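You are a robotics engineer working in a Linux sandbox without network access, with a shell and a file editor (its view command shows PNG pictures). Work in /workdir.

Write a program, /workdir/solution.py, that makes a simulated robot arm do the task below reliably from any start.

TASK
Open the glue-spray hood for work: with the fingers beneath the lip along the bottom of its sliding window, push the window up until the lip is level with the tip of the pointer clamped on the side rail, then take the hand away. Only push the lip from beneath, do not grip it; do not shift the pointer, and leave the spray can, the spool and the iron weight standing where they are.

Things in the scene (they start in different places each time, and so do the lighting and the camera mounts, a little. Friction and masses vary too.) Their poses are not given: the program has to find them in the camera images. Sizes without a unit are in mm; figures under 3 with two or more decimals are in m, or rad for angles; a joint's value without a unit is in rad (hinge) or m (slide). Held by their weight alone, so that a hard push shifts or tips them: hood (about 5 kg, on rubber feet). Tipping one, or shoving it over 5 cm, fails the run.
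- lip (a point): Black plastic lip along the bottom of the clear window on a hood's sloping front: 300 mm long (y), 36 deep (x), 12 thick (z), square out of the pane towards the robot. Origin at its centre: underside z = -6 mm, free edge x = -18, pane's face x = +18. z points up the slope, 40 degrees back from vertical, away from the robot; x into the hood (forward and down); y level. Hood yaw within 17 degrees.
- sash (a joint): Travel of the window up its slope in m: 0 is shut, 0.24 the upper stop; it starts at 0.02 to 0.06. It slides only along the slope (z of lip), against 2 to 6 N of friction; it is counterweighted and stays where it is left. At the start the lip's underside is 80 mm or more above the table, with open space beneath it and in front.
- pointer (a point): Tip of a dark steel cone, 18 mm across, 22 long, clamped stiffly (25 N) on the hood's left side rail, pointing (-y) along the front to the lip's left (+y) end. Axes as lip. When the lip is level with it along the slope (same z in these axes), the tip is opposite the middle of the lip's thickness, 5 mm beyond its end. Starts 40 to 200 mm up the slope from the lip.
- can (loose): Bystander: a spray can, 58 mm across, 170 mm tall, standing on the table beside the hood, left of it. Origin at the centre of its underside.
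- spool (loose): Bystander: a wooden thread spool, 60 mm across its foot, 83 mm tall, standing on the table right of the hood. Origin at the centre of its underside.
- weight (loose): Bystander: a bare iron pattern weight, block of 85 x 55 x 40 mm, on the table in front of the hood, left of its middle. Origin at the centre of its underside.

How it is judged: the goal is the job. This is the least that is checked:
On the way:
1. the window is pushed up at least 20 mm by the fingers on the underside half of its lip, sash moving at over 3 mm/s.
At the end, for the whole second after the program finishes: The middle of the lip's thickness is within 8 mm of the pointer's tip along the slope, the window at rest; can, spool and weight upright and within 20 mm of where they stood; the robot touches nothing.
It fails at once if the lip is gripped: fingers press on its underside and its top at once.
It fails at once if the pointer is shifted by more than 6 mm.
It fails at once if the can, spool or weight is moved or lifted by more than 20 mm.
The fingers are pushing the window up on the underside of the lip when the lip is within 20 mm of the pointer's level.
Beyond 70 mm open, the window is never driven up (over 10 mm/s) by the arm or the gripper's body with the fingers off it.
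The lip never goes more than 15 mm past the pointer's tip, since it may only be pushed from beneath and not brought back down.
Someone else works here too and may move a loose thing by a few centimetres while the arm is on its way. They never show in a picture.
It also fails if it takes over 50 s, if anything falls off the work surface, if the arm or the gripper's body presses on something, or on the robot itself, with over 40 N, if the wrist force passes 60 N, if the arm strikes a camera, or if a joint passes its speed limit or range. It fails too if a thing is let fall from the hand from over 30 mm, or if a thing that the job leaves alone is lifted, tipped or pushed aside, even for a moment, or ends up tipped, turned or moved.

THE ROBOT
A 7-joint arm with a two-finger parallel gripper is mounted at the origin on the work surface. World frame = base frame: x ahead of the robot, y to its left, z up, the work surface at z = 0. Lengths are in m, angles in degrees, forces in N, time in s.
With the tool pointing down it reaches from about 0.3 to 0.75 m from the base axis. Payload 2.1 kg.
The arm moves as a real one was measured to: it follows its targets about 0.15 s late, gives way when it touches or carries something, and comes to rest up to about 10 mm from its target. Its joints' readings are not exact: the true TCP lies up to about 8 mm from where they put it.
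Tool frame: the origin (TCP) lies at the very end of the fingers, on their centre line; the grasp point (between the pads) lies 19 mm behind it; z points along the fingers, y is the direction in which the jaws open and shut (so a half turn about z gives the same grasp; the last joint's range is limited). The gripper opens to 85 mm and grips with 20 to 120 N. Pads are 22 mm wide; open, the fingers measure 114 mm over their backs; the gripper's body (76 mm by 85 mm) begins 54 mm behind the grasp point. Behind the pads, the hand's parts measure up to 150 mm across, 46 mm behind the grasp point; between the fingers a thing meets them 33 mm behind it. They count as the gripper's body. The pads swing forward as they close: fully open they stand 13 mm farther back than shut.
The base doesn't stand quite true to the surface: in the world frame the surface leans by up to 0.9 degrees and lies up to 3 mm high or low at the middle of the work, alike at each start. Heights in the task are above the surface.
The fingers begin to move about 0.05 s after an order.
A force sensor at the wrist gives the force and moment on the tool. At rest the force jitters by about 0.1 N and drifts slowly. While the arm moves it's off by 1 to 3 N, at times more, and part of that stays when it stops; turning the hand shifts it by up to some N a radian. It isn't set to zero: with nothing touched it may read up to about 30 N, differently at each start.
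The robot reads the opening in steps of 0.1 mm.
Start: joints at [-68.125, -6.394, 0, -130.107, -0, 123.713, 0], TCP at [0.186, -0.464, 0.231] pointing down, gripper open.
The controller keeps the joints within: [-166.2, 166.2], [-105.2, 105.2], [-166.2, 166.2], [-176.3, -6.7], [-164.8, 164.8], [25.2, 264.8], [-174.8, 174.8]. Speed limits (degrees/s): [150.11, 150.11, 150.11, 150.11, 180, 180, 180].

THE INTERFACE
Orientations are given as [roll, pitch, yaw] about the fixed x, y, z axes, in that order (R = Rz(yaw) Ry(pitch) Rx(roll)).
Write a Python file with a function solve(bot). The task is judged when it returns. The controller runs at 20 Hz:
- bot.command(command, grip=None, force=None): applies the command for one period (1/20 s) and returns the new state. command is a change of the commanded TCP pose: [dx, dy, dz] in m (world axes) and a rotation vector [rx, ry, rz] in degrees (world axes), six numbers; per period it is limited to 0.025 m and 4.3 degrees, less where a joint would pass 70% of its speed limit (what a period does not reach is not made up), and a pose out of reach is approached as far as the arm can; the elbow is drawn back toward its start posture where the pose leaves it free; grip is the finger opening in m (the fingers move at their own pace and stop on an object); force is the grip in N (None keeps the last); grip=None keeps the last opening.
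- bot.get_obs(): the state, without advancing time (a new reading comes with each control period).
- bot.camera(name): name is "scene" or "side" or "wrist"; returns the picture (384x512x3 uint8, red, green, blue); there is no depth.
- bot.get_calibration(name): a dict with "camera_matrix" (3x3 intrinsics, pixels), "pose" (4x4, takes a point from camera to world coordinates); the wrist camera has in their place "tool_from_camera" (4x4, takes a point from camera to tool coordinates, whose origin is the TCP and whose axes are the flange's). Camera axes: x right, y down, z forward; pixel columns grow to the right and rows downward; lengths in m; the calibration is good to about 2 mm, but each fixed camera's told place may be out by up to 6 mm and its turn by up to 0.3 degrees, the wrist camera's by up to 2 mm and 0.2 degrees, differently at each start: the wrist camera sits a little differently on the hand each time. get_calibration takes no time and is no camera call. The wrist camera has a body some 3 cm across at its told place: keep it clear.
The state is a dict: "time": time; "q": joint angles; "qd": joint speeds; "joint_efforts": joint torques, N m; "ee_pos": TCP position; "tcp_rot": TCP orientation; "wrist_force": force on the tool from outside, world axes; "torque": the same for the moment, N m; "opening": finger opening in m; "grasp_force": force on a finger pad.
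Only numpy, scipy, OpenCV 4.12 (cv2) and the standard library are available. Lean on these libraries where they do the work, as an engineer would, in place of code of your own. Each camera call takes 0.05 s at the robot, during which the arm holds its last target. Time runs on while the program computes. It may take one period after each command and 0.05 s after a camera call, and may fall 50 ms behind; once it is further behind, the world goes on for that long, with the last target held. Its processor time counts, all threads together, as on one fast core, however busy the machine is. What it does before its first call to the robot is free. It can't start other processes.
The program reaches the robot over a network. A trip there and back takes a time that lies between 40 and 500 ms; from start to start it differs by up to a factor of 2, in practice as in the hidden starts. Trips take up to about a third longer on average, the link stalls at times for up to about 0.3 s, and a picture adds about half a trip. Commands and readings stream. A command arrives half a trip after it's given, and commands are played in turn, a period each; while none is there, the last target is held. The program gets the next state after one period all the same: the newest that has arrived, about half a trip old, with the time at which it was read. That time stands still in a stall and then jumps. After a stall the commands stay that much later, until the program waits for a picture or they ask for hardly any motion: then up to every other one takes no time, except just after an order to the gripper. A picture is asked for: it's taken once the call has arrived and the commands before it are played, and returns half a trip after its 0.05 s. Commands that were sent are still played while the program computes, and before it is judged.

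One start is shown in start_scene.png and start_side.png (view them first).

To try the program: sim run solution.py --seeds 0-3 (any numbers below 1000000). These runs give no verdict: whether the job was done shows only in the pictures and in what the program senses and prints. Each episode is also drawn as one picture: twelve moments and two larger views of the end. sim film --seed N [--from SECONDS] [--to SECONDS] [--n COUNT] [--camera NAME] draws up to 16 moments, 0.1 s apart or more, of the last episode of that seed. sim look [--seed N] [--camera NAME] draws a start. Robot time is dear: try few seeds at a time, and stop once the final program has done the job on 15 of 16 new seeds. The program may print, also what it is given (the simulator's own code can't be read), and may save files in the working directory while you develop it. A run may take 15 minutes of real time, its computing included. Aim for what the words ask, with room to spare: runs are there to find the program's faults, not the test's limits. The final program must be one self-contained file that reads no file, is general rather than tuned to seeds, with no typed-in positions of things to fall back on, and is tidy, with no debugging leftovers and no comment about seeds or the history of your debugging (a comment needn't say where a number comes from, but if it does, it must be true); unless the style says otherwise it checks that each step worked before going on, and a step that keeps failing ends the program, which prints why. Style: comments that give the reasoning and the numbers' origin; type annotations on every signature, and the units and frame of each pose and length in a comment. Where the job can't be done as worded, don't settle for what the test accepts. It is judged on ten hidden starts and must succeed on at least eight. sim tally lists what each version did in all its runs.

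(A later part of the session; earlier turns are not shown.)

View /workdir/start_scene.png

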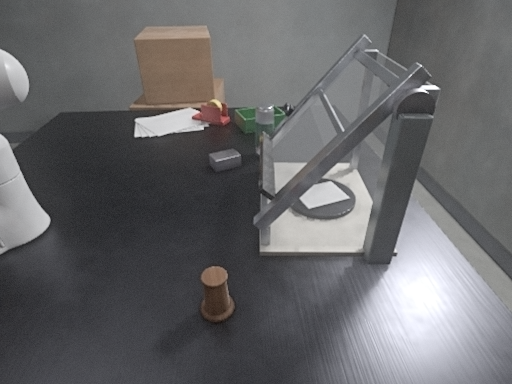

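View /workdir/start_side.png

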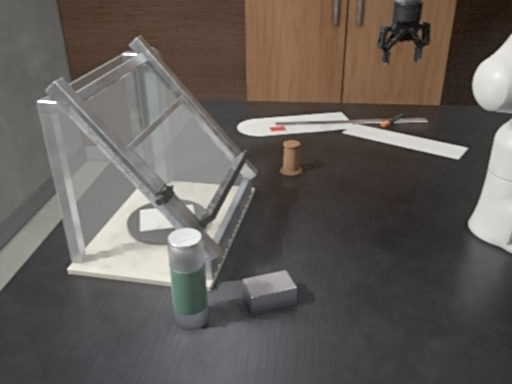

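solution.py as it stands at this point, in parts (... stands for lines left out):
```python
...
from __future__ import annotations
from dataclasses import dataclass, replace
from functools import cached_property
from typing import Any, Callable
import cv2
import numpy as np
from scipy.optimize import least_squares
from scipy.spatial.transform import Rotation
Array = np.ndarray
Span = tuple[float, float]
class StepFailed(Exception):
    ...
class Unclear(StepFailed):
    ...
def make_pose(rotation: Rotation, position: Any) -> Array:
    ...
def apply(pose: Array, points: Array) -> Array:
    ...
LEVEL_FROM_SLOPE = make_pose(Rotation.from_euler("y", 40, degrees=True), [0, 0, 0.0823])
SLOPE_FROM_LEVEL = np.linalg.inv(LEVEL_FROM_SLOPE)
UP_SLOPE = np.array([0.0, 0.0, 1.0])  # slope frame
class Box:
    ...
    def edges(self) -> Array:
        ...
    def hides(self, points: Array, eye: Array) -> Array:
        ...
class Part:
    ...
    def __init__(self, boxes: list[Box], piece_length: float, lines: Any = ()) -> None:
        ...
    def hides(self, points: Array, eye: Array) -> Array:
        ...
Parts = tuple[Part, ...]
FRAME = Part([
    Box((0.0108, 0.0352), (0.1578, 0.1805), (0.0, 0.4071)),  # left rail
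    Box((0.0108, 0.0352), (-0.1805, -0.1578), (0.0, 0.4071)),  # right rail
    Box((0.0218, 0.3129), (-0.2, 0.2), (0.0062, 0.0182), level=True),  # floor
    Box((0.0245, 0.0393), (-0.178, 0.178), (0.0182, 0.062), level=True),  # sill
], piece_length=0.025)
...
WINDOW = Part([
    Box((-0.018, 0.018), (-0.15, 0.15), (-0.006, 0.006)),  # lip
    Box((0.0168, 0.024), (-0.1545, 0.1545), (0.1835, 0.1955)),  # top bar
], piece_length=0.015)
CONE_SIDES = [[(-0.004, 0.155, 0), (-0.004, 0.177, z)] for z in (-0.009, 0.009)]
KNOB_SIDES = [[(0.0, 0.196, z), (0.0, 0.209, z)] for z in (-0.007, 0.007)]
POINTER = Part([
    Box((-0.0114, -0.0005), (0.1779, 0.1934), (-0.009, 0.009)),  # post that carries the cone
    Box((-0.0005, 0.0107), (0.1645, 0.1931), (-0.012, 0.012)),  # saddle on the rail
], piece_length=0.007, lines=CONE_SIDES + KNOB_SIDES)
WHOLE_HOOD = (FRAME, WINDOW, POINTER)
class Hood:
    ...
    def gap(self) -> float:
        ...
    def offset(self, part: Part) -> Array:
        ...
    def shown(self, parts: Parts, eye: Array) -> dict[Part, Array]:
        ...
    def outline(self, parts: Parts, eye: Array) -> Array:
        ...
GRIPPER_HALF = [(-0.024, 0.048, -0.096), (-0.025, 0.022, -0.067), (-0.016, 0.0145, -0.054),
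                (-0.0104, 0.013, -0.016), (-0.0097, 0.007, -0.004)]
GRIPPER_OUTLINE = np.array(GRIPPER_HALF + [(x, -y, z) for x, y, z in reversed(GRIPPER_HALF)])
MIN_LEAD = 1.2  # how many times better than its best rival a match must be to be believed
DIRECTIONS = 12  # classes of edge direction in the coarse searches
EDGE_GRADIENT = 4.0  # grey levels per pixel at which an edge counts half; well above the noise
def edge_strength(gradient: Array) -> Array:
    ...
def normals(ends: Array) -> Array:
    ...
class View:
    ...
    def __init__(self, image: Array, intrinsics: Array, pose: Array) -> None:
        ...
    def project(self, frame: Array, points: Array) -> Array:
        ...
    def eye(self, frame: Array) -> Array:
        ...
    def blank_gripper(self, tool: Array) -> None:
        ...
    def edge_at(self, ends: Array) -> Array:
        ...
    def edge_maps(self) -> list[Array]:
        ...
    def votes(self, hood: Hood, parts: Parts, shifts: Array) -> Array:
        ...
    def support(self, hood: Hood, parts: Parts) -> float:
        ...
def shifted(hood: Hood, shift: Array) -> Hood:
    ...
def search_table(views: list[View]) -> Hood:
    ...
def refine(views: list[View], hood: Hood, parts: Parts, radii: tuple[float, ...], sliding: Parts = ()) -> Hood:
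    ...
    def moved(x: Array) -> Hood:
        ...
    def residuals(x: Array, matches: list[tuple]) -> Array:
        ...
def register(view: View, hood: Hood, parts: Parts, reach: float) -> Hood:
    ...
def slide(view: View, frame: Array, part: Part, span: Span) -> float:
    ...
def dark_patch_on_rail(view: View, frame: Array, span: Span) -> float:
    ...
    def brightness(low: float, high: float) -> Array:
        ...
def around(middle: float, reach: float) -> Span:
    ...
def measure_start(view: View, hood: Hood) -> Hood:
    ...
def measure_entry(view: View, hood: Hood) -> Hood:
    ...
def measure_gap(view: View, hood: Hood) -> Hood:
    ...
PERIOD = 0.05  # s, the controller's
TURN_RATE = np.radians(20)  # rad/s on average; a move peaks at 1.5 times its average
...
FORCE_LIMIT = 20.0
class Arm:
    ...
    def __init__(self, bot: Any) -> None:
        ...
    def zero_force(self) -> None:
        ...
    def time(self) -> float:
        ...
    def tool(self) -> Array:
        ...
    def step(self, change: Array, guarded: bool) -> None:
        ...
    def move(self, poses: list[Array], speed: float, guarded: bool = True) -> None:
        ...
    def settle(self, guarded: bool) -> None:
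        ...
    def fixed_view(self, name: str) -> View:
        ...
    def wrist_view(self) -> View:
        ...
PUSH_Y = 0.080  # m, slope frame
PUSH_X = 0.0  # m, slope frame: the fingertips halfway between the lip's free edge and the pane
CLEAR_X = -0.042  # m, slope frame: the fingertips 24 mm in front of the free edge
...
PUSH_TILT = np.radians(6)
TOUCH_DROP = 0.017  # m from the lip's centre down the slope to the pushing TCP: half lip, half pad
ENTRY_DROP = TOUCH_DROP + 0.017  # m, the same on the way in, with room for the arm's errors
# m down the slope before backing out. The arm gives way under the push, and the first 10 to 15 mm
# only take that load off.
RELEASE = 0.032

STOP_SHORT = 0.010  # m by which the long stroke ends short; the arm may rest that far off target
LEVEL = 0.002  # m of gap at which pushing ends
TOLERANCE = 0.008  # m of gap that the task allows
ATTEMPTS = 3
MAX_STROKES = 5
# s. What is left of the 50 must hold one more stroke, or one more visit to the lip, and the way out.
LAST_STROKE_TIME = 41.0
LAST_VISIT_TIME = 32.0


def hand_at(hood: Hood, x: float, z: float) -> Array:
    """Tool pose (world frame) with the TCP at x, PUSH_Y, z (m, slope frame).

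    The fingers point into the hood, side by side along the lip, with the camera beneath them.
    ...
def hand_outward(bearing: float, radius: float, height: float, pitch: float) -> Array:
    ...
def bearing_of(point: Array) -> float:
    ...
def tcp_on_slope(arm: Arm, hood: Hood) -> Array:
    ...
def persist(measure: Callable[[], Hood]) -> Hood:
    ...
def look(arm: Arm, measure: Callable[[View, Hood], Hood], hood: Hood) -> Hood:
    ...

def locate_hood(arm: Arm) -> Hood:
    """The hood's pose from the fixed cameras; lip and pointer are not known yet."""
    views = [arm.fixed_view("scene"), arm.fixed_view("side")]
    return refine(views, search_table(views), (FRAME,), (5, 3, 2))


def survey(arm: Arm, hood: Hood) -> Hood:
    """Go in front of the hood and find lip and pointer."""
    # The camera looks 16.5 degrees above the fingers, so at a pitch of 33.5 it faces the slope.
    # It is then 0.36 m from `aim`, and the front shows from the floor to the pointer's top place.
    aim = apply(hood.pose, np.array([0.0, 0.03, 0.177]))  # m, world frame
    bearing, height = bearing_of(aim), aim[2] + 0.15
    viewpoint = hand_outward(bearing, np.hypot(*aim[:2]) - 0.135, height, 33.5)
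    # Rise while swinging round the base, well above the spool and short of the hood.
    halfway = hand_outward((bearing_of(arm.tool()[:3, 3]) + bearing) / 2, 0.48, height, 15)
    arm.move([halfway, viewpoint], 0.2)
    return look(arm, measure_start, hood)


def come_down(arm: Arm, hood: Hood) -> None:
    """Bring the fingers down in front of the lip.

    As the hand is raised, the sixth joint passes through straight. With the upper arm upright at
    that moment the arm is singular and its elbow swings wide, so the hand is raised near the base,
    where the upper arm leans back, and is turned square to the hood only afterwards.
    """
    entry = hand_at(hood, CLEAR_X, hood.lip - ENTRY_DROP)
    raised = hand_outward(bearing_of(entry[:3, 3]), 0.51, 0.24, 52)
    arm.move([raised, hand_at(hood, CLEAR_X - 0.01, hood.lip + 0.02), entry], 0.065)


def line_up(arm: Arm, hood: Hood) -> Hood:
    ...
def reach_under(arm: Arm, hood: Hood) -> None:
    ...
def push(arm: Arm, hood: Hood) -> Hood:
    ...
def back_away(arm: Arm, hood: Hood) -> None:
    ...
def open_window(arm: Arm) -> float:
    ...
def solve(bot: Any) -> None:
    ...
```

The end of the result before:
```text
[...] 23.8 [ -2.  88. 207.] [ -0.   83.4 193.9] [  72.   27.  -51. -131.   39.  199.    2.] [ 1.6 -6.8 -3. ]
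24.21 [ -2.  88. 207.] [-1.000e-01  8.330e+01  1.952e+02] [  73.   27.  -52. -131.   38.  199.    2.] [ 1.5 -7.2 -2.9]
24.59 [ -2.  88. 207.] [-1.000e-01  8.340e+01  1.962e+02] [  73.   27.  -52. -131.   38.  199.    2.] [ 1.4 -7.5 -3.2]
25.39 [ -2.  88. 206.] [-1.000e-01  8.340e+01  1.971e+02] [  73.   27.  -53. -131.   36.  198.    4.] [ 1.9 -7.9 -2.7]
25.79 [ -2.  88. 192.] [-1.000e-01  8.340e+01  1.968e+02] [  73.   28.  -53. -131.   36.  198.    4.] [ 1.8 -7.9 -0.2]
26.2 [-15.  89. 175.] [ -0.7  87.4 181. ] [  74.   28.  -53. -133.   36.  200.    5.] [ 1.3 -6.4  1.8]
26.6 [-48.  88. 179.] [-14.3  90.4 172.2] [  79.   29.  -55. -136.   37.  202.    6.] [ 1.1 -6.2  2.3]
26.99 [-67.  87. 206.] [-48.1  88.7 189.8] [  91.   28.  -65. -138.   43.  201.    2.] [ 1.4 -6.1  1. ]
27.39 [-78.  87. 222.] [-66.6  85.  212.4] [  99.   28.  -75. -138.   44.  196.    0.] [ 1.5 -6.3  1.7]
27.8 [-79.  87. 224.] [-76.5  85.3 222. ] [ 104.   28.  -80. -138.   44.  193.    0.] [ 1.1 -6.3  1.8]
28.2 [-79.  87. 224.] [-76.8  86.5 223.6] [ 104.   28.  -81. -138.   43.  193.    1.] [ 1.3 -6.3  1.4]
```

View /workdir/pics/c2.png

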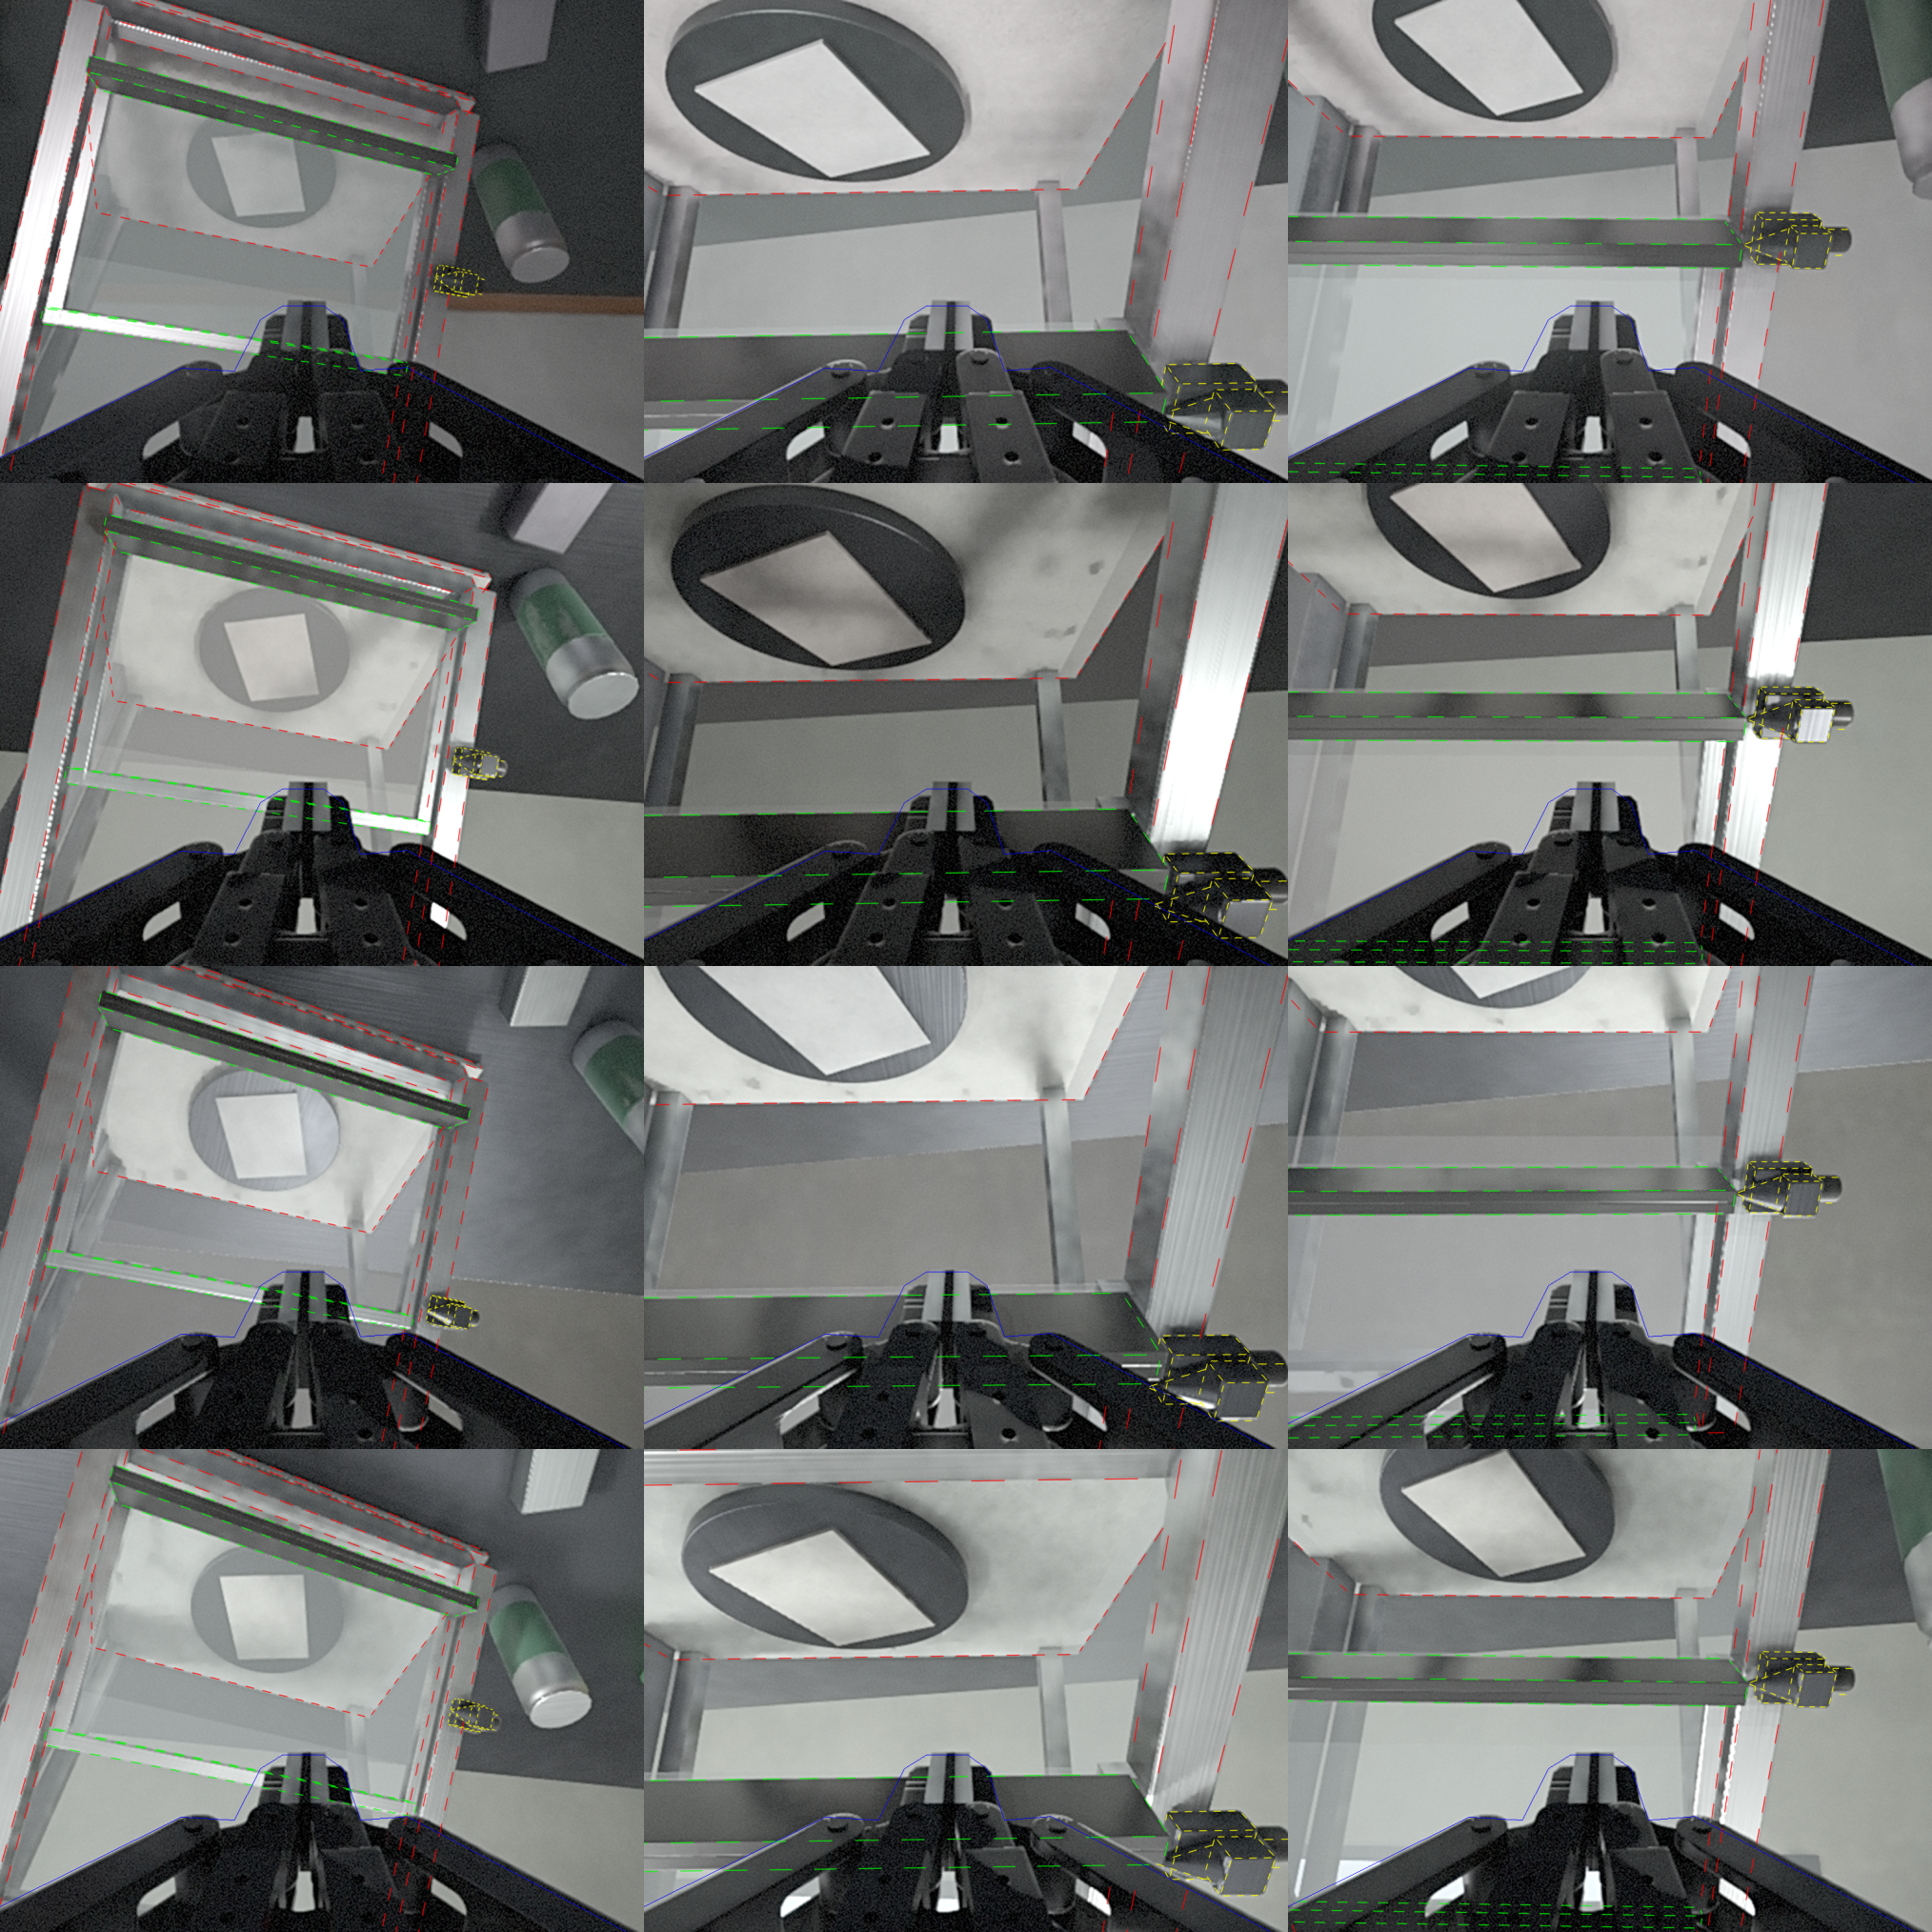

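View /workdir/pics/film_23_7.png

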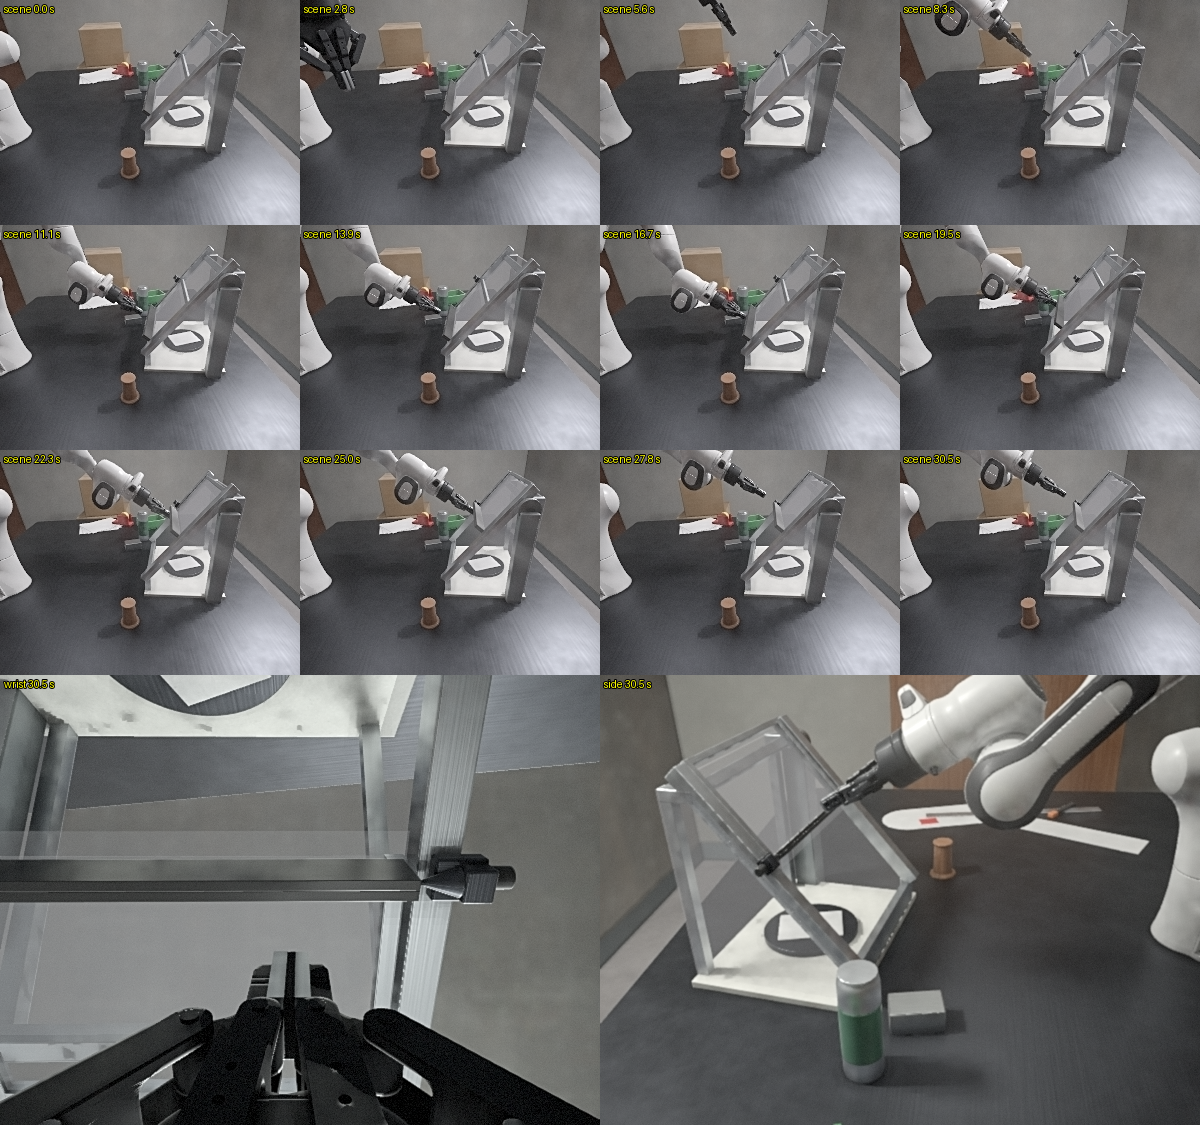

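```bash
cd /workdir; python3 - <<'E'
import re
s=open('solution.py').read()
s=re.sub(r"(?m)^ *print\('.*\n","",s)
a=s.index("def survey(");b=s.index("def come_down(")
s=s[:a]+'''def viewpoint(hood: Hood, y: float) -> Array:
    """Tool pose (world frame) that aims the wrist camera at the hood's front at y (m, slope frame)."""
    # The camera looks 16.5 degrees above the fingers, so at a pitch of 33.5 it faces the slope.
    # It is then 0.36 m from `aim`, and the front shows from the sill to the window's upper stop.
    aim = apply(hood.pose, np.array([0.0, y, 0.177]))  # m, world frame
    return hand_outward(bearing_of(aim), np.hypot(*aim[:2]) - 0.135, aim[2] + 0.15, 33.5)


def survey(arm: Arm, hood: Hood) -> Hood:
    """Go in front of the hood and find lip and pointer."""
    start, goal = arm.tool(), viewpoint(hood, 0.03)
    # Rise while swinging round the base, well above the spool and short of the hood.
    bearing = (bearing_of(start[:3, 3]) + bearing_of(goal[:3, 3])) / 2
    arm.move([hand_outward(bearing, 0.48, goal[2, 3], 15), goal], 0.2)
    try:
        return look(arm, measure_start, hood)
    except Unclear as failure:
        # Glare on the metal moves with the camera.
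        print(f"Trying another viewpoint: {failure}.")
        arm.move([viewpoint(hood, -0.04)], 0.1)
        return look(arm, measure_start, hood)


'''+s[b:]
s=s.replace("STOP_SHORT = 0.010  # m by which the long stroke ends short; the arm may rest that far off target","STOP_SHORT = 0.005  # m by which the long stroke aims short; giving way, the arm adds up to 13 mm")
s=s.replace("LAST_STROKE_TIME = 41.0","LAST_STROKE_TIME = 40.0").replace("LAST_VISIT_TIME = 32.0","LAST_VISIT_TIME = 31.0")
open('solution.py','w').write(s)
E
cat solution.py; awk 'length>110{print FILENAME":"FNR" "length}' solution.py
```

```text
"""Push the glue-spray hood's window up until its lip is level with the pointer.

1. The fixed cameras find the hood, by matching a model made of boxes to the pictures' edges.
2. The wrist camera finds the lip and the pointer from in front of the hood.
3. The shut fingers go in beneath the lip and push it up the slope. The window cannot be brought
   back down, so the first stroke stops short and the rest is done in small ones. Each is sized
   from a picture that holds both lip and pointer, so the arm's own errors drop out of the gap.
4. The hand backs away and checks the result from in front.

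Lengths are in m, angles in rad, forces in N and times in s unless a comment says otherwise.
A pose is a 4x4 matrix that takes a point from the thing's frame to the world frame.

Frames
  world  the robot's base frame.
  slope  fixed to the hood, with the lip's axes: x into the hood, y to the left, z up the slope.
         The lip's centre travels along its z axis, and z = 0 at the side rails' lower ends.
  level  fixed to the hood, upright: origin on the table below the slope frame's, the same y.
  tool   origin at the TCP, z along the fingers; the wrist camera rides on its -x side.
"""
from __future__ import annotations

from dataclasses import dataclass, replace
from functools import cached_property
from typing import Any, Callable

import cv2
import numpy as np
from scipy.optimize import least_squares
from scipy.spatial.transform import Rotation

Array = np.ndarray
Span = tuple[float, float]


class StepFailed(Exception):
    """A step did not work, and it would be unsafe or pointless to go on."""


class Unclear(StepFailed):
    """A picture does not show what was sought in it."""


def make_pose(rotation: Rotation, position: Any) -> Array:
    """The 4x4 matrix of a rotation and a position (m) given in the same frame."""
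    pose = np.eye(4)
    pose[:3, :3], pose[:3, 3] = rotation.as_matrix(), position
    return pose


def apply(pose: Array, points: Array) -> Array:
    """Points (..., 3) in m, taken from the pose's own frame to the frame it is given in."""
    return points @ pose[:3, :3].T + pose[:3, 3]


# ------------------------------------------------------------------------------ the hood's shape
# The 40 degree slope and the sizes of lip and cone are the task's. The other sizes were measured
# in pictures from the three cameras, and are good to a millimetre or two.

LEVEL_FROM_SLOPE = make_pose(Rotation.from_euler("y", 40, degrees=True), [0, 0, 0.0823])
SLOPE_FROM_LEVEL = np.linalg.inv(LEVEL_FROM_SLOPE)
UP_SLOPE = np.array([0.0, 0.0, 1.0])  # slope frame


@dataclass(frozen=True)
class Box:
    """An opaque box: its spans in m in the slope frame, or in the level frame if `level`."""

    x: Span
    y: Span
    z: Span
    level: bool = False

    def edges(self) -> Array:
        """The twelve edges as pairs of points (12, 2, 3), in m in the slope frame."""
        corners = np.array([[x, y, z] for x in self.x for y in self.y for z in self.z])
        if self.level:
            corners = apply(SLOPE_FROM_LEVEL, corners)
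        return corners[[(i, i | bit) for bit in (1, 2, 4) for i in range(8) if not i & bit]]

    def hides(self, points: Array, eye: Array) -> Array:
        """Whether the box lies between each point and the eye (both in m, slope frame)."""
        if self.level:
            points, eye = apply(LEVEL_FROM_SLOPE, points), apply(LEVEL_FROM_SLOPE, eye)
        low, high = np.array([self.x, self.y, self.z]).T
        skin = 1e-4  # m; keeps a box from hiding its own near edges
        ray = eye - points + 1e-12
        a, b = (low + skin - points) / ray, (high - skin - points) / ray
        return np.maximum(np.minimum(a, b).max(-1), 0) < np.minimum(np.maximum(a, b).min(-1), 1)


class Part:
    """A rigid group of boxes, its edges cut into short pieces that are matched one by one."""

    def __init__(self, boxes: list[Box], piece_length: float, lines: Any = ()) -> None:
        """`piece_length` in m; `lines` are further outlines, as pairs of points (m, slope frame)."""
        self.boxes = boxes
        pieces = []
        for start, end in [*np.concatenate([box.edges() for box in boxes]), *np.array(lines)]:
            count = int(np.ceil(np.linalg.norm(end - start) / piece_length))
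            knots = np.linspace(start, end, count + 1)
            pieces.append(np.stack([knots[:-1], knots[1:]], axis=1))
        self.pieces = np.concatenate(pieces)  # (n, 2, 3), m, slope frame

    def hides(self, points: Array, eye: Array) -> Array:
        """Whether the part lies between each point and the eye (both in m, slope frame)."""
        return np.any([box.hides(points, eye) for box in self.boxes], axis=0)


Parts = tuple[Part, ...]

FRAME = Part([
    Box((0.0108, 0.0352), (0.1578, 0.1805), (0.0, 0.4071)),  # left rail
    Box((0.0108, 0.0352), (-0.1805, -0.1578), (0.0, 0.4071)),  # right rail
    Box((0.0218, 0.3129), (-0.2, 0.2), (0.0062, 0.0182), level=True),  # floor
    Box((0.0245, 0.0393), (-0.178, 0.178), (0.0182, 0.062), level=True),  # sill
], piece_length=0.025)
# The window is given with the lip's centre at z = 0, the pointer with its tip at z = 0.
WINDOW = Part([
    Box((-0.018, 0.018), (-0.15, 0.15), (-0.006, 0.006)),  # lip
    Box((0.0168, 0.024), (-0.1545, 0.1545), (0.1835, 0.1955)),  # top bar
], piece_length=0.015)
CONE_SIDES = [[(-0.004, 0.155, 0), (-0.004, 0.177, z)] for z in (-0.009, 0.009)]
KNOB_SIDES = [[(0.0, 0.196, z), (0.0, 0.209, z)] for z in (-0.007, 0.007)]
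POINTER = Part([
    Box((-0.0114, -0.0005), (0.1779, 0.1934), (-0.009, 0.009)),  # post that carries the cone
    Box((-0.0005, 0.0107), (0.1645, 0.1931), (-0.012, 0.012)),  # saddle on the rail
], piece_length=0.007, lines=CONE_SIDES + KNOB_SIDES)
WHOLE_HOOD = (FRAME, WINDOW, POINTER)


@dataclass(frozen=True)
class Hood:
    """What is believed about the hood."""

    pose: Array  # slope frame in the world frame
    lip: float  # z of the lip's centre, m, slope frame
    pointer: float  # z of the pointer's tip, m, slope frame

    @property
    def gap(self) -> float:
        """How far the lip has still to go up the slope, in m."""
        return self.pointer - self.lip

    def offset(self, part: Part) -> Array:
        """How far the part is moved from where its boxes are given (m, slope frame)."""
        return {FRAME: 0.0, WINDOW: self.lip, POINTER: self.pointer}[part] * UP_SLOPE

    def shown(self, parts: Parts, eye: Array) -> dict[Part, Array]:
        """The pieces of each part that none of the parts hides from the eye (m, slope frame)."""
        shown = {}
        for part in parts:
            middles = part.pieces.mean(1) + self.offset(part)
            hidden = [other.hides(middles - self.offset(other), eye - self.offset(other)) for other in parts]
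            shown[part] = part.pieces[~np.any(hidden, axis=0)]
        return shown

    def outline(self, parts: Parts, eye: Array) -> Array:
        """The same pieces, moved into place and joined in one array (n, 2, 3; m, slope frame)."""
        return np.concatenate([pieces + self.offset(part) for part, pieces in self.shown(parts, eye).items()])


# ---------------------------------------------------------------------------------------- vision

# Outline of the shut gripper as the wrist camera sees it (m, tool frame), traced in its picture.
GRIPPER_HALF = [(-0.024, 0.048, -0.096), (-0.025, 0.022, -0.067), (-0.016, 0.0145, -0.054),
                (-0.0104, 0.013, -0.016), (-0.0097, 0.007, -0.004)]
GRIPPER_OUTLINE = np.array(GRIPPER_HALF + [(x, -y, z) for x, y, z in reversed(GRIPPER_HALF)])
MIN_LEAD = 1.2  # how many times better than its best rival a match must be to be believed
DIRECTIONS = 12  # classes of edge direction in the coarse searches
EDGE_GRADIENT = 4.0  # grey levels per pixel at which an edge counts half; well above the noise


def edge_strength(gradient: Array) -> Array:
    """0 to 1. It saturates, so that a few glints cannot outvote many faint edges."""
    return gradient ** 2 / (gradient ** 2 + EDGE_GRADIENT ** 2)


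def normals(ends: Array) -> Array:
    """Unit normals (..., 2) of line segments (..., 2, 2) in a picture."""
    along = ends[..., 1, :] - ends[..., 0, :]
    return along[..., ::-1] * [1, -1] / (np.linalg.norm(along, axis=-1, keepdims=True) + 1e-9)


class View:
    """One picture, as grey levels and their gradient, with the camera that took it."""

    def __init__(self, image: Array, intrinsics: Array, pose: Array) -> None:
        """`intrinsics` in pixels; `pose` is the camera in the world frame."""
        self.intrinsics, self.pose = intrinsics, pose
        self.grey = cv2.GaussianBlur(np.float32(cv2.cvtColor(image, cv2.COLOR_RGB2GRAY)), (0, 0), 0.8)
        self.gradient = np.dstack([cv2.Sobel(self.grey, -1, 1, 0), cv2.Sobel(self.grey, -1, 0, 1)]) / 8

    def project(self, frame: Array, points: Array) -> Array:
        """Pixels of points (m) given in a frame whose pose in the world is `frame`."""
        rays = apply(np.linalg.inv(self.pose) @ frame, points) @ self.intrinsics.T
        return rays[..., :2] / np.maximum(rays[..., 2:], 1e-3)

    def eye(self, frame: Array) -> Array:
        """The camera's place (m) in a frame whose pose in the world is `frame`."""
        return apply(np.linalg.inv(frame), self.pose[:3, 3])

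    def blank_gripper(self, tool: Array) -> None:
        """Wipe the gripper out of the picture, with a 6 pixel rim. `tool` is in the world frame."""
        outline = self.project(tool, GRIPPER_OUTLINE)
        below = [[outline[-1, 0], 1000], [outline[0, 0], 1000]]
        mask = cv2.fillPoly(np.zeros(self.gradient.shape[:2], np.uint8), [np.int32([*outline, *below])], 1)
        covered = cv2.dilate(mask, np.ones((13, 13), np.uint8)) > 0
        self.grey[covered], self.gradient[covered] = np.nan, 0

    def edge_at(self, ends: Array) -> Array:
        """Gradient across each of the segments (m, n, 2, 2), less that along it; 0 outside."""
        across = normals(ends)
        samples = [ends[..., 0, :] * (1 - t) + ends[..., 1, :] * t for t in (0.2, 0.4, 0.6, 0.8)]
        mean = np.mean([cv2.remap(self.gradient, np.float32(p), None, cv2.INTER_LINEAR) for p in samples], 0)
        along = mean[..., 0] * across[..., 1] - mean[..., 1] * across[..., 0]
        return np.maximum(np.abs((mean * across).sum(-1)) - np.abs(along), 0)

    @cached_property
    def edge_maps(self) -> list[Array]:
        """One map for each direction of edge, smeared by a few pixels for coarse searches."""
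        maps = []
        for angle in np.arange(DIRECTIONS) * np.pi / DIRECTIONS:
            across = np.abs(self.gradient @ np.float32([np.cos(angle), np.sin(angle)]))
            along = np.abs(self.gradient @ np.float32([-np.sin(angle), np.cos(angle)]))
            edges = edge_strength(np.maximum(across - 2 * along, 0))
            edges = cv2.GaussianBlur(cv2.dilate(edges, np.ones((3, 3))), (0, 0), 1.5)
            # Without its local mean, clutter draws no votes merely by being full of edges.
            maps.append(edges - cv2.blur(edges, (31, 31)))
        return maps

    def votes(self, hood: Hood, parts: Parts, shifts: Array) -> Array:
        """Rough support for the parts with the hood moved by each shift (n, 3; m, world axes)."""
        pieces = hood.outline(parts, self.eye(hood.pose))
        nx, ny = normals(self.project(hood.pose, pieces)).T
        direction = np.round(np.arctan2(ny, nx) * DIRECTIONS / np.pi).astype(int) % DIRECTIONS
        camera = self.intrinsics @ np.linalg.inv(self.pose)[:3]
        rays = np.float32(apply(camera @ hood.pose, pieces.mean(1)))[:, None] + np.float32(shifts @ camera[:, :3].T)
        pixels = rays[..., :2] / rays[..., 2:]
        return sum(cv2.remap(self.edge_maps[k], pixels[direction == k], None, cv2.INTER_NEAREST).sum(0)
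                   for k in np.unique(direction))

    def support(self, hood: Hood, parts: Parts) -> float:
        """How many pieces of the parts lie right on an edge of the picture."""
        ends = self.project(hood.pose, hood.outline(parts, self.eye(hood.pose)))
        return float(edge_strength(self.edge_at(ends[None])).sum())


def shifted(hood: Hood, shift: Array) -> Hood:
    """The hood moved by `shift` (m, world axes)."""
    return replace(hood, pose=make_pose(Rotation.identity(), shift) @ hood.pose)


def search_table(views: list[View]) -> Hood:
    """Try the hood's frame all over the table before the robot, 1 cm and 2.5 degrees apart.

    Lip and pointer are not looked for: they are left at z = 0.
    """
    xs, ys = np.arange(0.40, 0.75, 0.01), np.arange(-0.25, 0.25, 0.01)  # m, world frame
    places = np.stack(np.meshgrid(xs, ys, [0.0]), -1).reshape(-1, 3)
    middle = places.mean(0)
    hoods = [Hood(make_pose(Rotation.from_euler("z", yaw, degrees=True), middle) @ LEVEL_FROM_SLOPE, 0.0, 0.0)
             for yaw in np.arange(-20, 21, 2.5)]  # the task allows 17 degrees
    votes = np.array([sum(view.votes(hood, (FRAME,), places - middle) for view in views) for hood in hoods])
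    i, j = np.unravel_index(votes.argmax(), votes.shape)
    rival = votes[:, np.linalg.norm(places - places[j], axis=1) > 0.04].max()
    if votes[i, j] < MIN_LEAD * max(rival, 10.0):
        raise Unclear("the fixed cameras do not show the hood clearly")
    return shifted(hoods[i], places[j] - middle)


def refine(views: list[View], hood: Hood, parts: Parts, radii: tuple[float, ...], sliding: Parts = ()) -> Hood:
    """Least-squares fit of the parts to the nearest edges, once for each search radius (pixels).

    The hood moves as a whole; only the parts named in `sliding` also move along the slope.
    """
    # Unknowns: shift (m) and turn (rad) in the slope frame, then the slides (m) of lip and pointer.
    # What a picture leaves open is held near its first value, to about the calibration's errors.
    spread = np.array([0.004] * 3 + [0.006] * 3 + [0.004] * 2)
    pivot = 0.1 * UP_SLOPE  # m, slope frame; the part of the front that the camera looks at

    def moved(x: Array) -> Hood:
        turn = Rotation.from_rotvec(x[3:6])
        pose = hood.pose @ make_pose(turn, x[:3] + pivot - turn.apply(pivot))
        return Hood(pose, hood.lip + x[6] * (WINDOW in sliding), hood.pointer + x[7] * (POINTER in sliding))

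    def residuals(x: Array, matches: list[tuple]) -> Array:
        now = moved(x)
        errors = [((view.project(now.pose, points + now.offset(part)) - found) * across).sum(1) * weight
                  for view, part, points, found, across, weight in matches]
        return np.concatenate([*errors, x / spread])

    x = np.zeros(8)
    for radius in radii:
        now, matches = moved(x), []
        steps = np.arange(-radius, radius + 0.1, 0.25)
        for view in views:
            for part, pieces in now.shown(parts, view.eye(now.pose)).items():
                ends = view.project(now.pose, pieces + now.offset(part))
                across = normals(ends)
                profile = view.edge_at(ends + steps[:, None, None, None] * across[:, None])
< truncated lines 301-359 >
... = np.minimum(brightness(-0.026, -0.016), brightness(0.016, 0.026)) / brightness(-0.012, 0.012)
    contrast = np.nan_to_num(contrast)  # none behind the gripper or outside the picture
    best = levels[contrast.argmax()]
    if contrast.max() < MIN_LEAD:
        raise Unclear("the pointer does not show on the rail")
    return best


def around(middle: float, reach: float) -> Span:
    """The span that reaches `reach` to either side of `middle` (all in m)."""
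    return middle - reach, middle + reach


def measure_start(view: View, hood: Hood) -> Hood:
    """Hood, lip and pointer from a wrist picture of the whole front."""
    # The fixed cameras may be off by 6 mm and 0.3 degrees, the TCP by 8 mm, the wrist camera by 2.
    hood = register(view, hood, (FRAME,), 0.020)
    # The lip starts at 20 to 60 mm and the pointer 40 to 200 mm above it; the spans leave room.
    lip = slide(view, hood.pose, WINDOW, (0.008, 0.075))
    roughly = dark_patch_on_rail(view, hood.pose, (lip + 0.030, lip + 0.210))
    pointer = slide(view, hood.pose, POINTER, around(roughly, 0.010))
    return refine([view], Hood(hood.pose, lip, pointer), WHOLE_HOOD, (2, 1.5), sliding=(WINDOW, POINTER))


def measure_entry(view: View, hood: Hood) -> Hood:
    """The hood's pose from a wrist picture at the lip, which has not moved since it was measured.

    The pose found takes in the joint readings' error at this posture, as the next move needs.
    """
    hood = register(view, hood, WHOLE_HOOD, 0.014)
    if abs(slide(view, hood.pose, WINDOW, around(hood.lip, 0.008)) - hood.lip) > 0.004:
        raise Unclear("the lip is not where it was")
    return hood


def measure_gap(view: View, hood: Hood) -> Hood:
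    """Lip against pointer, from a wrist picture that holds both; `hood` is what is expected."""
    hood = register(view, hood, (FRAME, POINTER), 0.010)
    # Less than the lip's thickness either way, so that one of its edges is not taken for another.
    lip = slide(view, hood.pose, WINDOW, around(hood.lip, 0.009))
    pointer = slide(view, hood.pose, POINTER, around(hood.pointer, 0.009))
    return refine([view], Hood(hood.pose, lip, pointer), WHOLE_HOOD, (2, 1.5), sliding=(WINDOW, POINTER))


# ------------------------------------------------------------------------------------------- arm

PERIOD = 0.05  # s, the controller's
TURN_RATE = np.radians(20)  # rad/s on average; a move peaks at 1.5 times its average
# N. The window takes up to 6 and the sensor is off by a few in motion: much more is a collision.
FORCE_LIMIT = 20.0


class Arm:
    """Smooth moves of the tool, watched by the force sensor, and the pictures."""

    def __init__(self, bot: Any) -> None:
        self.bot = bot
        self.zero_force()

    def zero_force(self) -> None:
        """Take the present reading (N, world axes) as that of a hand that touches nothing."""
        self.free_force = self.bot.get_obs()["wrist_force"]

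    def time(self) -> float:
        """Seconds since the start, as of the newest reading."""
        return self.bot.get_obs()["time"]

    def tool(self) -> Array:
        """The tool's pose in the world frame, as the joints read."""
        state = self.bot.get_obs()
        return make_pose(Rotation.from_euler("xyz", state["tcp_rot"], degrees=True), state["ee_pos"])

    def step(self, change: Array, guarded: bool) -> None:
        """One period with the fingers shut; `change` is in m and degrees, world axes."""
        state = self.bot.command(change, grip=0.0, force=20.0)
        force = np.linalg.norm(state["wrist_force"] - self.free_force)
        if guarded and force > FORCE_LIMIT:
            raise StepFailed(f"the hand met {force:.0f} N, more than the window should take")

    def move(self, poses: list[Array], speed: float, guarded: bool = True) -> None:
        """Go through tool poses (world frame) in straight lines and come to rest.

        `speed` is the average, in m/s. The path is laid from where the tool is, so the distance
        by which the arm rests off its target is carried along and does not add to the move.
        """
        poses = [self.tool(), *poses]
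        legs = np.array([[*(b[:3, 3] - a[:3, 3]), *Rotation.from_matrix(b[:3, :3] @ a[:3, :3].T).as_rotvec()]
                         for a, b in zip(poses, poses[1:])])
        durations = np.maximum(np.linalg.norm(legs[:, :3], axis=1) / speed,
                               np.linalg.norm(legs[:, 3:], axis=1) / TURN_RATE) + 1e-6
        legs[:, 3:] = np.degrees(legs[:, 3:])
        phase = np.linspace(0, 1, max(int(durations.sum() / PERIOD), 6) + 1)
        elapsed = (3 * phase ** 2 - 2 * phase ** 3) * durations.sum()
        done = np.clip((elapsed[:, None] - (np.cumsum(durations) - durations)) / durations, 0, 1)
        for change in np.diff(done, axis=0) @ legs:
            self.step(change, guarded)
        self.settle(guarded)

    def settle(self, guarded: bool) -> None:
        """Hold until the TCP has kept within 0.5 mm for 0.2 s, but for 2 s at most.

        Readings come up to a 0.5 s trip late, so the first 0.5 s prove nothing. They stand still
        in a stall of the link, so they are compared by their own times.
        """
        history = []
        for count in range(round(2.0 / PERIOD)):
            self.step(np.zeros(6), guarded)
            now, place = self.time(), self.tool()[:3, 3]
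            history.append((now, place))
            before = [then_place for then, then_place in history if then <= now - 0.2]
            if count * PERIOD >= 0.5 and before and np.linalg.norm(place - before[-1]) < 0.0005:
                return

    def fixed_view(self, name: str) -> View:
        """A picture from one of the fixed cameras."""
        calibration = self.bot.get_calibration(name)
        return View(self.bot.camera(name), calibration["camera_matrix"], calibration["pose"])

    def wrist_view(self) -> View:
        """A wrist picture; the arm must be at rest."""
        image, calibration = self.bot.camera("wrist"), self.bot.get_calibration("wrist")
        tool = self.tool()
        view = View(image, calibration["camera_matrix"], tool @ calibration["tool_from_camera"])
        view.blank_gripper(tool)
        return view


# --------------------------------------------------------------------------------------- the job

# The fingers push 80 mm left of the lip's middle: from there the wrist camera sees the pointer
# too, while the hand (at most 75 mm to either side, and farther back) stays clear of it.
PUSH_Y = 0.080  # m, slope frame
PUSH_X = 0.0  # m, slope frame: the fingertips halfway between the lip's free edge and the pane
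CLEAR_X = -0.042  # m, slope frame: the fingertips 24 mm in front of the free edge
# Tipped up a little, the pads' ends bear on the underside rather than the fingers on the free edge.
PUSH_TILT = np.radians(6)
TOUCH_DROP = 0.017  # m from the lip's centre down the slope to the pushing TCP: half lip, half pad
ENTRY_DROP = TOUCH_DROP + 0.017  # m, the same on the way in, with room for the arm's errors
# m down the slope before backing out. The arm gives way under the push, and the first 10 to 15 mm
# only take that load off.
RELEASE = 0.032

STOP_SHORT = 0.005  # m by which the long stroke aims short; giving way, the arm adds up to 13 mm
LEVEL = 0.002  # m of gap at which pushing ends
TOLERANCE = 0.008  # m of gap that the task allows
ATTEMPTS = 3
MAX_STROKES = 5
# s. What is left of the 50 must hold one more stroke, or one more visit to the lip, and the way out.
LAST_STROKE_TIME = 40.0
LAST_VISIT_TIME = 31.0


def hand_at(hood: Hood, x: float, z: float) -> Array:
    """Tool pose (world frame) with the TCP at x, PUSH_Y, z (m, slope frame).

    The fingers point into the hood, side by side along the lip, with the camera beneath them.
    """
    square = Rotation.from_matrix([[0, 0, 1], [0, -1, 0], [1, 0, 0]])
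    return hood.pose @ make_pose(Rotation.from_euler("y", -PUSH_TILT) * square, [x, PUSH_Y, z])


def hand_outward(bearing: float, radius: float, height: float, pitch: float) -> Array:
    """Tool pose (world frame) in the arm's own upright plane, where it needs no twist of the wrist.

    The TCP is at `bearing` (rad) and `radius` (m) about the base axis and at `height` (m). The
    fingers are raised outward by `pitch` (degrees) from straight down.
    """
    turn = Rotation.from_euler("xyz", [np.pi, -np.radians(pitch), bearing])
    return make_pose(turn, [radius * np.cos(bearing), radius * np.sin(bearing), height])


def bearing_of(point: Array) -> float:
    """The angle (rad) about the base axis of a point (m, world frame)."""
    return float(np.arctan2(point[1], point[0]))


def tcp_on_slope(arm: Arm, hood: Hood) -> Array:
    """The TCP in m in the slope frame."""
    return apply(np.linalg.inv(hood.pose), arm.tool()[:3, 3])


def persist(measure: Callable[[], Hood]) -> Hood:
    """Repeat a measurement, with new pictures, while it is unclear; the last failure is raised."""
    for _ in range(ATTEMPTS - 1):
        try:
            return measure()
        except Unclear as failure:
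            print(f"Looking again: {failure}.")
    return measure()


def look(arm: Arm, measure: Callable[[View, Hood], Hood], hood: Hood) -> Hood:
    """Measure the hood anew with the wrist camera, from where the arm is."""
    return persist(lambda: measure(arm.wrist_view(), hood))


def locate_hood(arm: Arm) -> Hood:
    """The hood's pose from the fixed cameras; lip and pointer are not known yet."""
    views = [arm.fixed_view("scene"), arm.fixed_view("side")]
    return refine(views, search_table(views), (FRAME,), (5, 3, 2))


def viewpoint(hood: Hood, y: float) -> Array:
    """Tool pose (world frame) that aims the wrist camera at the hood's front at y (m, slope frame)."""
    # The camera looks 16.5 degrees above the fingers, so at a pitch of 33.5 it faces the slope.
    # It is then 0.36 m from `aim`, and the front shows from the sill to the window's upper stop.
    aim = apply(hood.pose, np.array([0.0, y, 0.177]))  # m, world frame
    return hand_outward(bearing_of(aim), np.hypot(*aim[:2]) - 0.135, aim[2] + 0.15, 33.5)


def survey(arm: Arm, hood: Hood) -> Hood:
    """Go in front of the hood and find lip and pointer."""
    start, goal = arm.tool(), viewpoint(hood, 0.03)
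    # Rise while swinging round the base, well above the spool and short of the hood.
    bearing = (bearing_of(start[:3, 3]) + bearing_of(goal[:3, 3])) / 2
    arm.move([hand_outward(bearing, 0.48, goal[2, 3], 15), goal], 0.2)
    try:
        return look(arm, measure_start, hood)
    except Unclear as failure:
        # Glare on the metal moves with the camera.
        print(f"Trying another viewpoint: {failure}.")
        arm.move([viewpoint(hood, -0.04)], 0.1)
        return look(arm, measure_start, hood)


def come_down(arm: Arm, hood: Hood) -> None:
    """Bring the fingers down in front of the lip.

    As the hand is raised, the sixth joint passes through straight. With the upper arm upright at
    that moment the arm is singular and its elbow swings wide, so the hand is raised near the base,
    where the upper arm leans back, and is turned square to the hood only afterwards.
    """
    entry = hand_at(hood, CLEAR_X, hood.lip - ENTRY_DROP)
    raised = hand_outward(bearing_of(entry[:3, 3]), 0.51, 0.24, 52)
    arm.move([raised, hand_at(hood, CLEAR_X - 0.01, hood.lip + 0.02), entry], 0.065)


def line_up(arm: Arm, hood: Hood) -> Hood:
    """See that the fingers face the space beneath the lip, and correct them if they do not."""
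    for _ in range(ATTEMPTS):
        hood = look(arm, measure_entry, hood)
        level = hood.lip - ENTRY_DROP
        if abs(tcp_on_slope(arm, hood)[2] - level) < 0.008:  # the way in takes up that much
            return hood
        arm.move([hand_at(hood, CLEAR_X, level)], 0.03)
    raise StepFailed("the fingers cannot be lined up with the space beneath the lip")


def reach_under(arm: Arm, hood: Hood) -> None:
    """Put the fingertips beneath the lip, without touching it."""
    arm.zero_force()
    for _ in range(ATTEMPTS):
        arm.move([hand_at(hood, PUSH_X, hood.lip - ENTRY_DROP)], 0.04)
        x, _, z = tcp_on_slope(arm, hood)
        if abs(x - PUSH_X) < 0.007 and z < hood.lip - TOUCH_DROP:
            return
    raise StepFailed("the fingers do not get beneath the lip")


def push(arm: Arm, hood: Hood) -> Hood:
    """Push the window up in ever shorter strokes until the lip is level with the pointer."""
    arm.move([hand_at(hood, PUSH_X, hood.pointer - STOP_SHORT - TOUCH_DROP)], 0.04)
    for _ in range(MAX_STROKES):
        hood = replace(hood, lip=max(hood.lip, tcp_on_slope(arm, hood)[2] + TOUCH_DROP))
        try:
            hood = look(arm, measure_gap, hood)
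        except Unclear as failure:
            # The joint readings are good to a few mm over a stroke, and the result is inspected.
            print(f"Going by the arm's travel: {failure}.")
        if hood.gap < LEVEL or arm.time() > LAST_STROKE_TIME:
            return hood
        # If the fingers have yet to meet the lip, that way counts too, less 3 mm for its doubt.
        slack = max(hood.lip - tcp_on_slope(arm, hood)[2] - TOUCH_DROP - 0.003, 0.0)
        goal = arm.tool()
        goal[:3, 3] += hood.pose[:3, 2] * (hood.gap + slack)
        arm.move([goal], 0.015)
    raise StepFailed(f"the window has not come level in {MAX_STROKES} short strokes")


def back_away(arm: Arm, hood: Hood) -> None:
    """Drop off the lip and back out, to where the camera sees lip and pointer past the hand."""
    x, _, z = tcp_on_slope(arm, hood)
    way = [(x, z - RELEASE), (CLEAR_X, z - RELEASE), (-0.075, z + TOUCH_DROP)]  # m, slope frame
    # Not guarded: after a push that was too hard, this is the move that ends the force.
    arm.move([hand_at(hood, *point) for point in way], 0.06, guarded=False)


def open_window(arm: Arm) -> float:
    """The whole job. Returns the gap (m up the slope) left between lip and pointer."""
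    hood = survey(arm, persist(lambda: locate_hood(arm)))
    come_down(arm, hood)
    while True:
        hood = line_up(arm, hood)
        try:
            reach_under(arm, hood)
            hood = push(arm, hood)
        finally:
            back_away(arm, hood)
        hood = look(arm, measure_gap, hood)
        if hood.gap < TOLERANCE / 2 or arm.time() > LAST_VISIT_TIME:
            break
        arm.move([hand_at(hood, CLEAR_X, hood.lip - ENTRY_DROP)], 0.06)
    if abs(hood.gap) > TOLERANCE:
        raise StepFailed(f"the lip ended {-1000 * hood.gap:+.0f} mm from the pointer's level")
    return hood.gap


def solve(bot: Any) -> None:
    """Do the job, and say how it ended."""
    try:
        gap = open_window(Arm(bot))
    except StepFailed as failure:
        print(f"Stopped: {failure}.")
    else:
        print(f"Done: the lip is {-1000 * gap:+.1f} mm from the pointer's level, and the hand is away.")
solution.py:237 116
solution.py:271 111
solution.py:357 111
```

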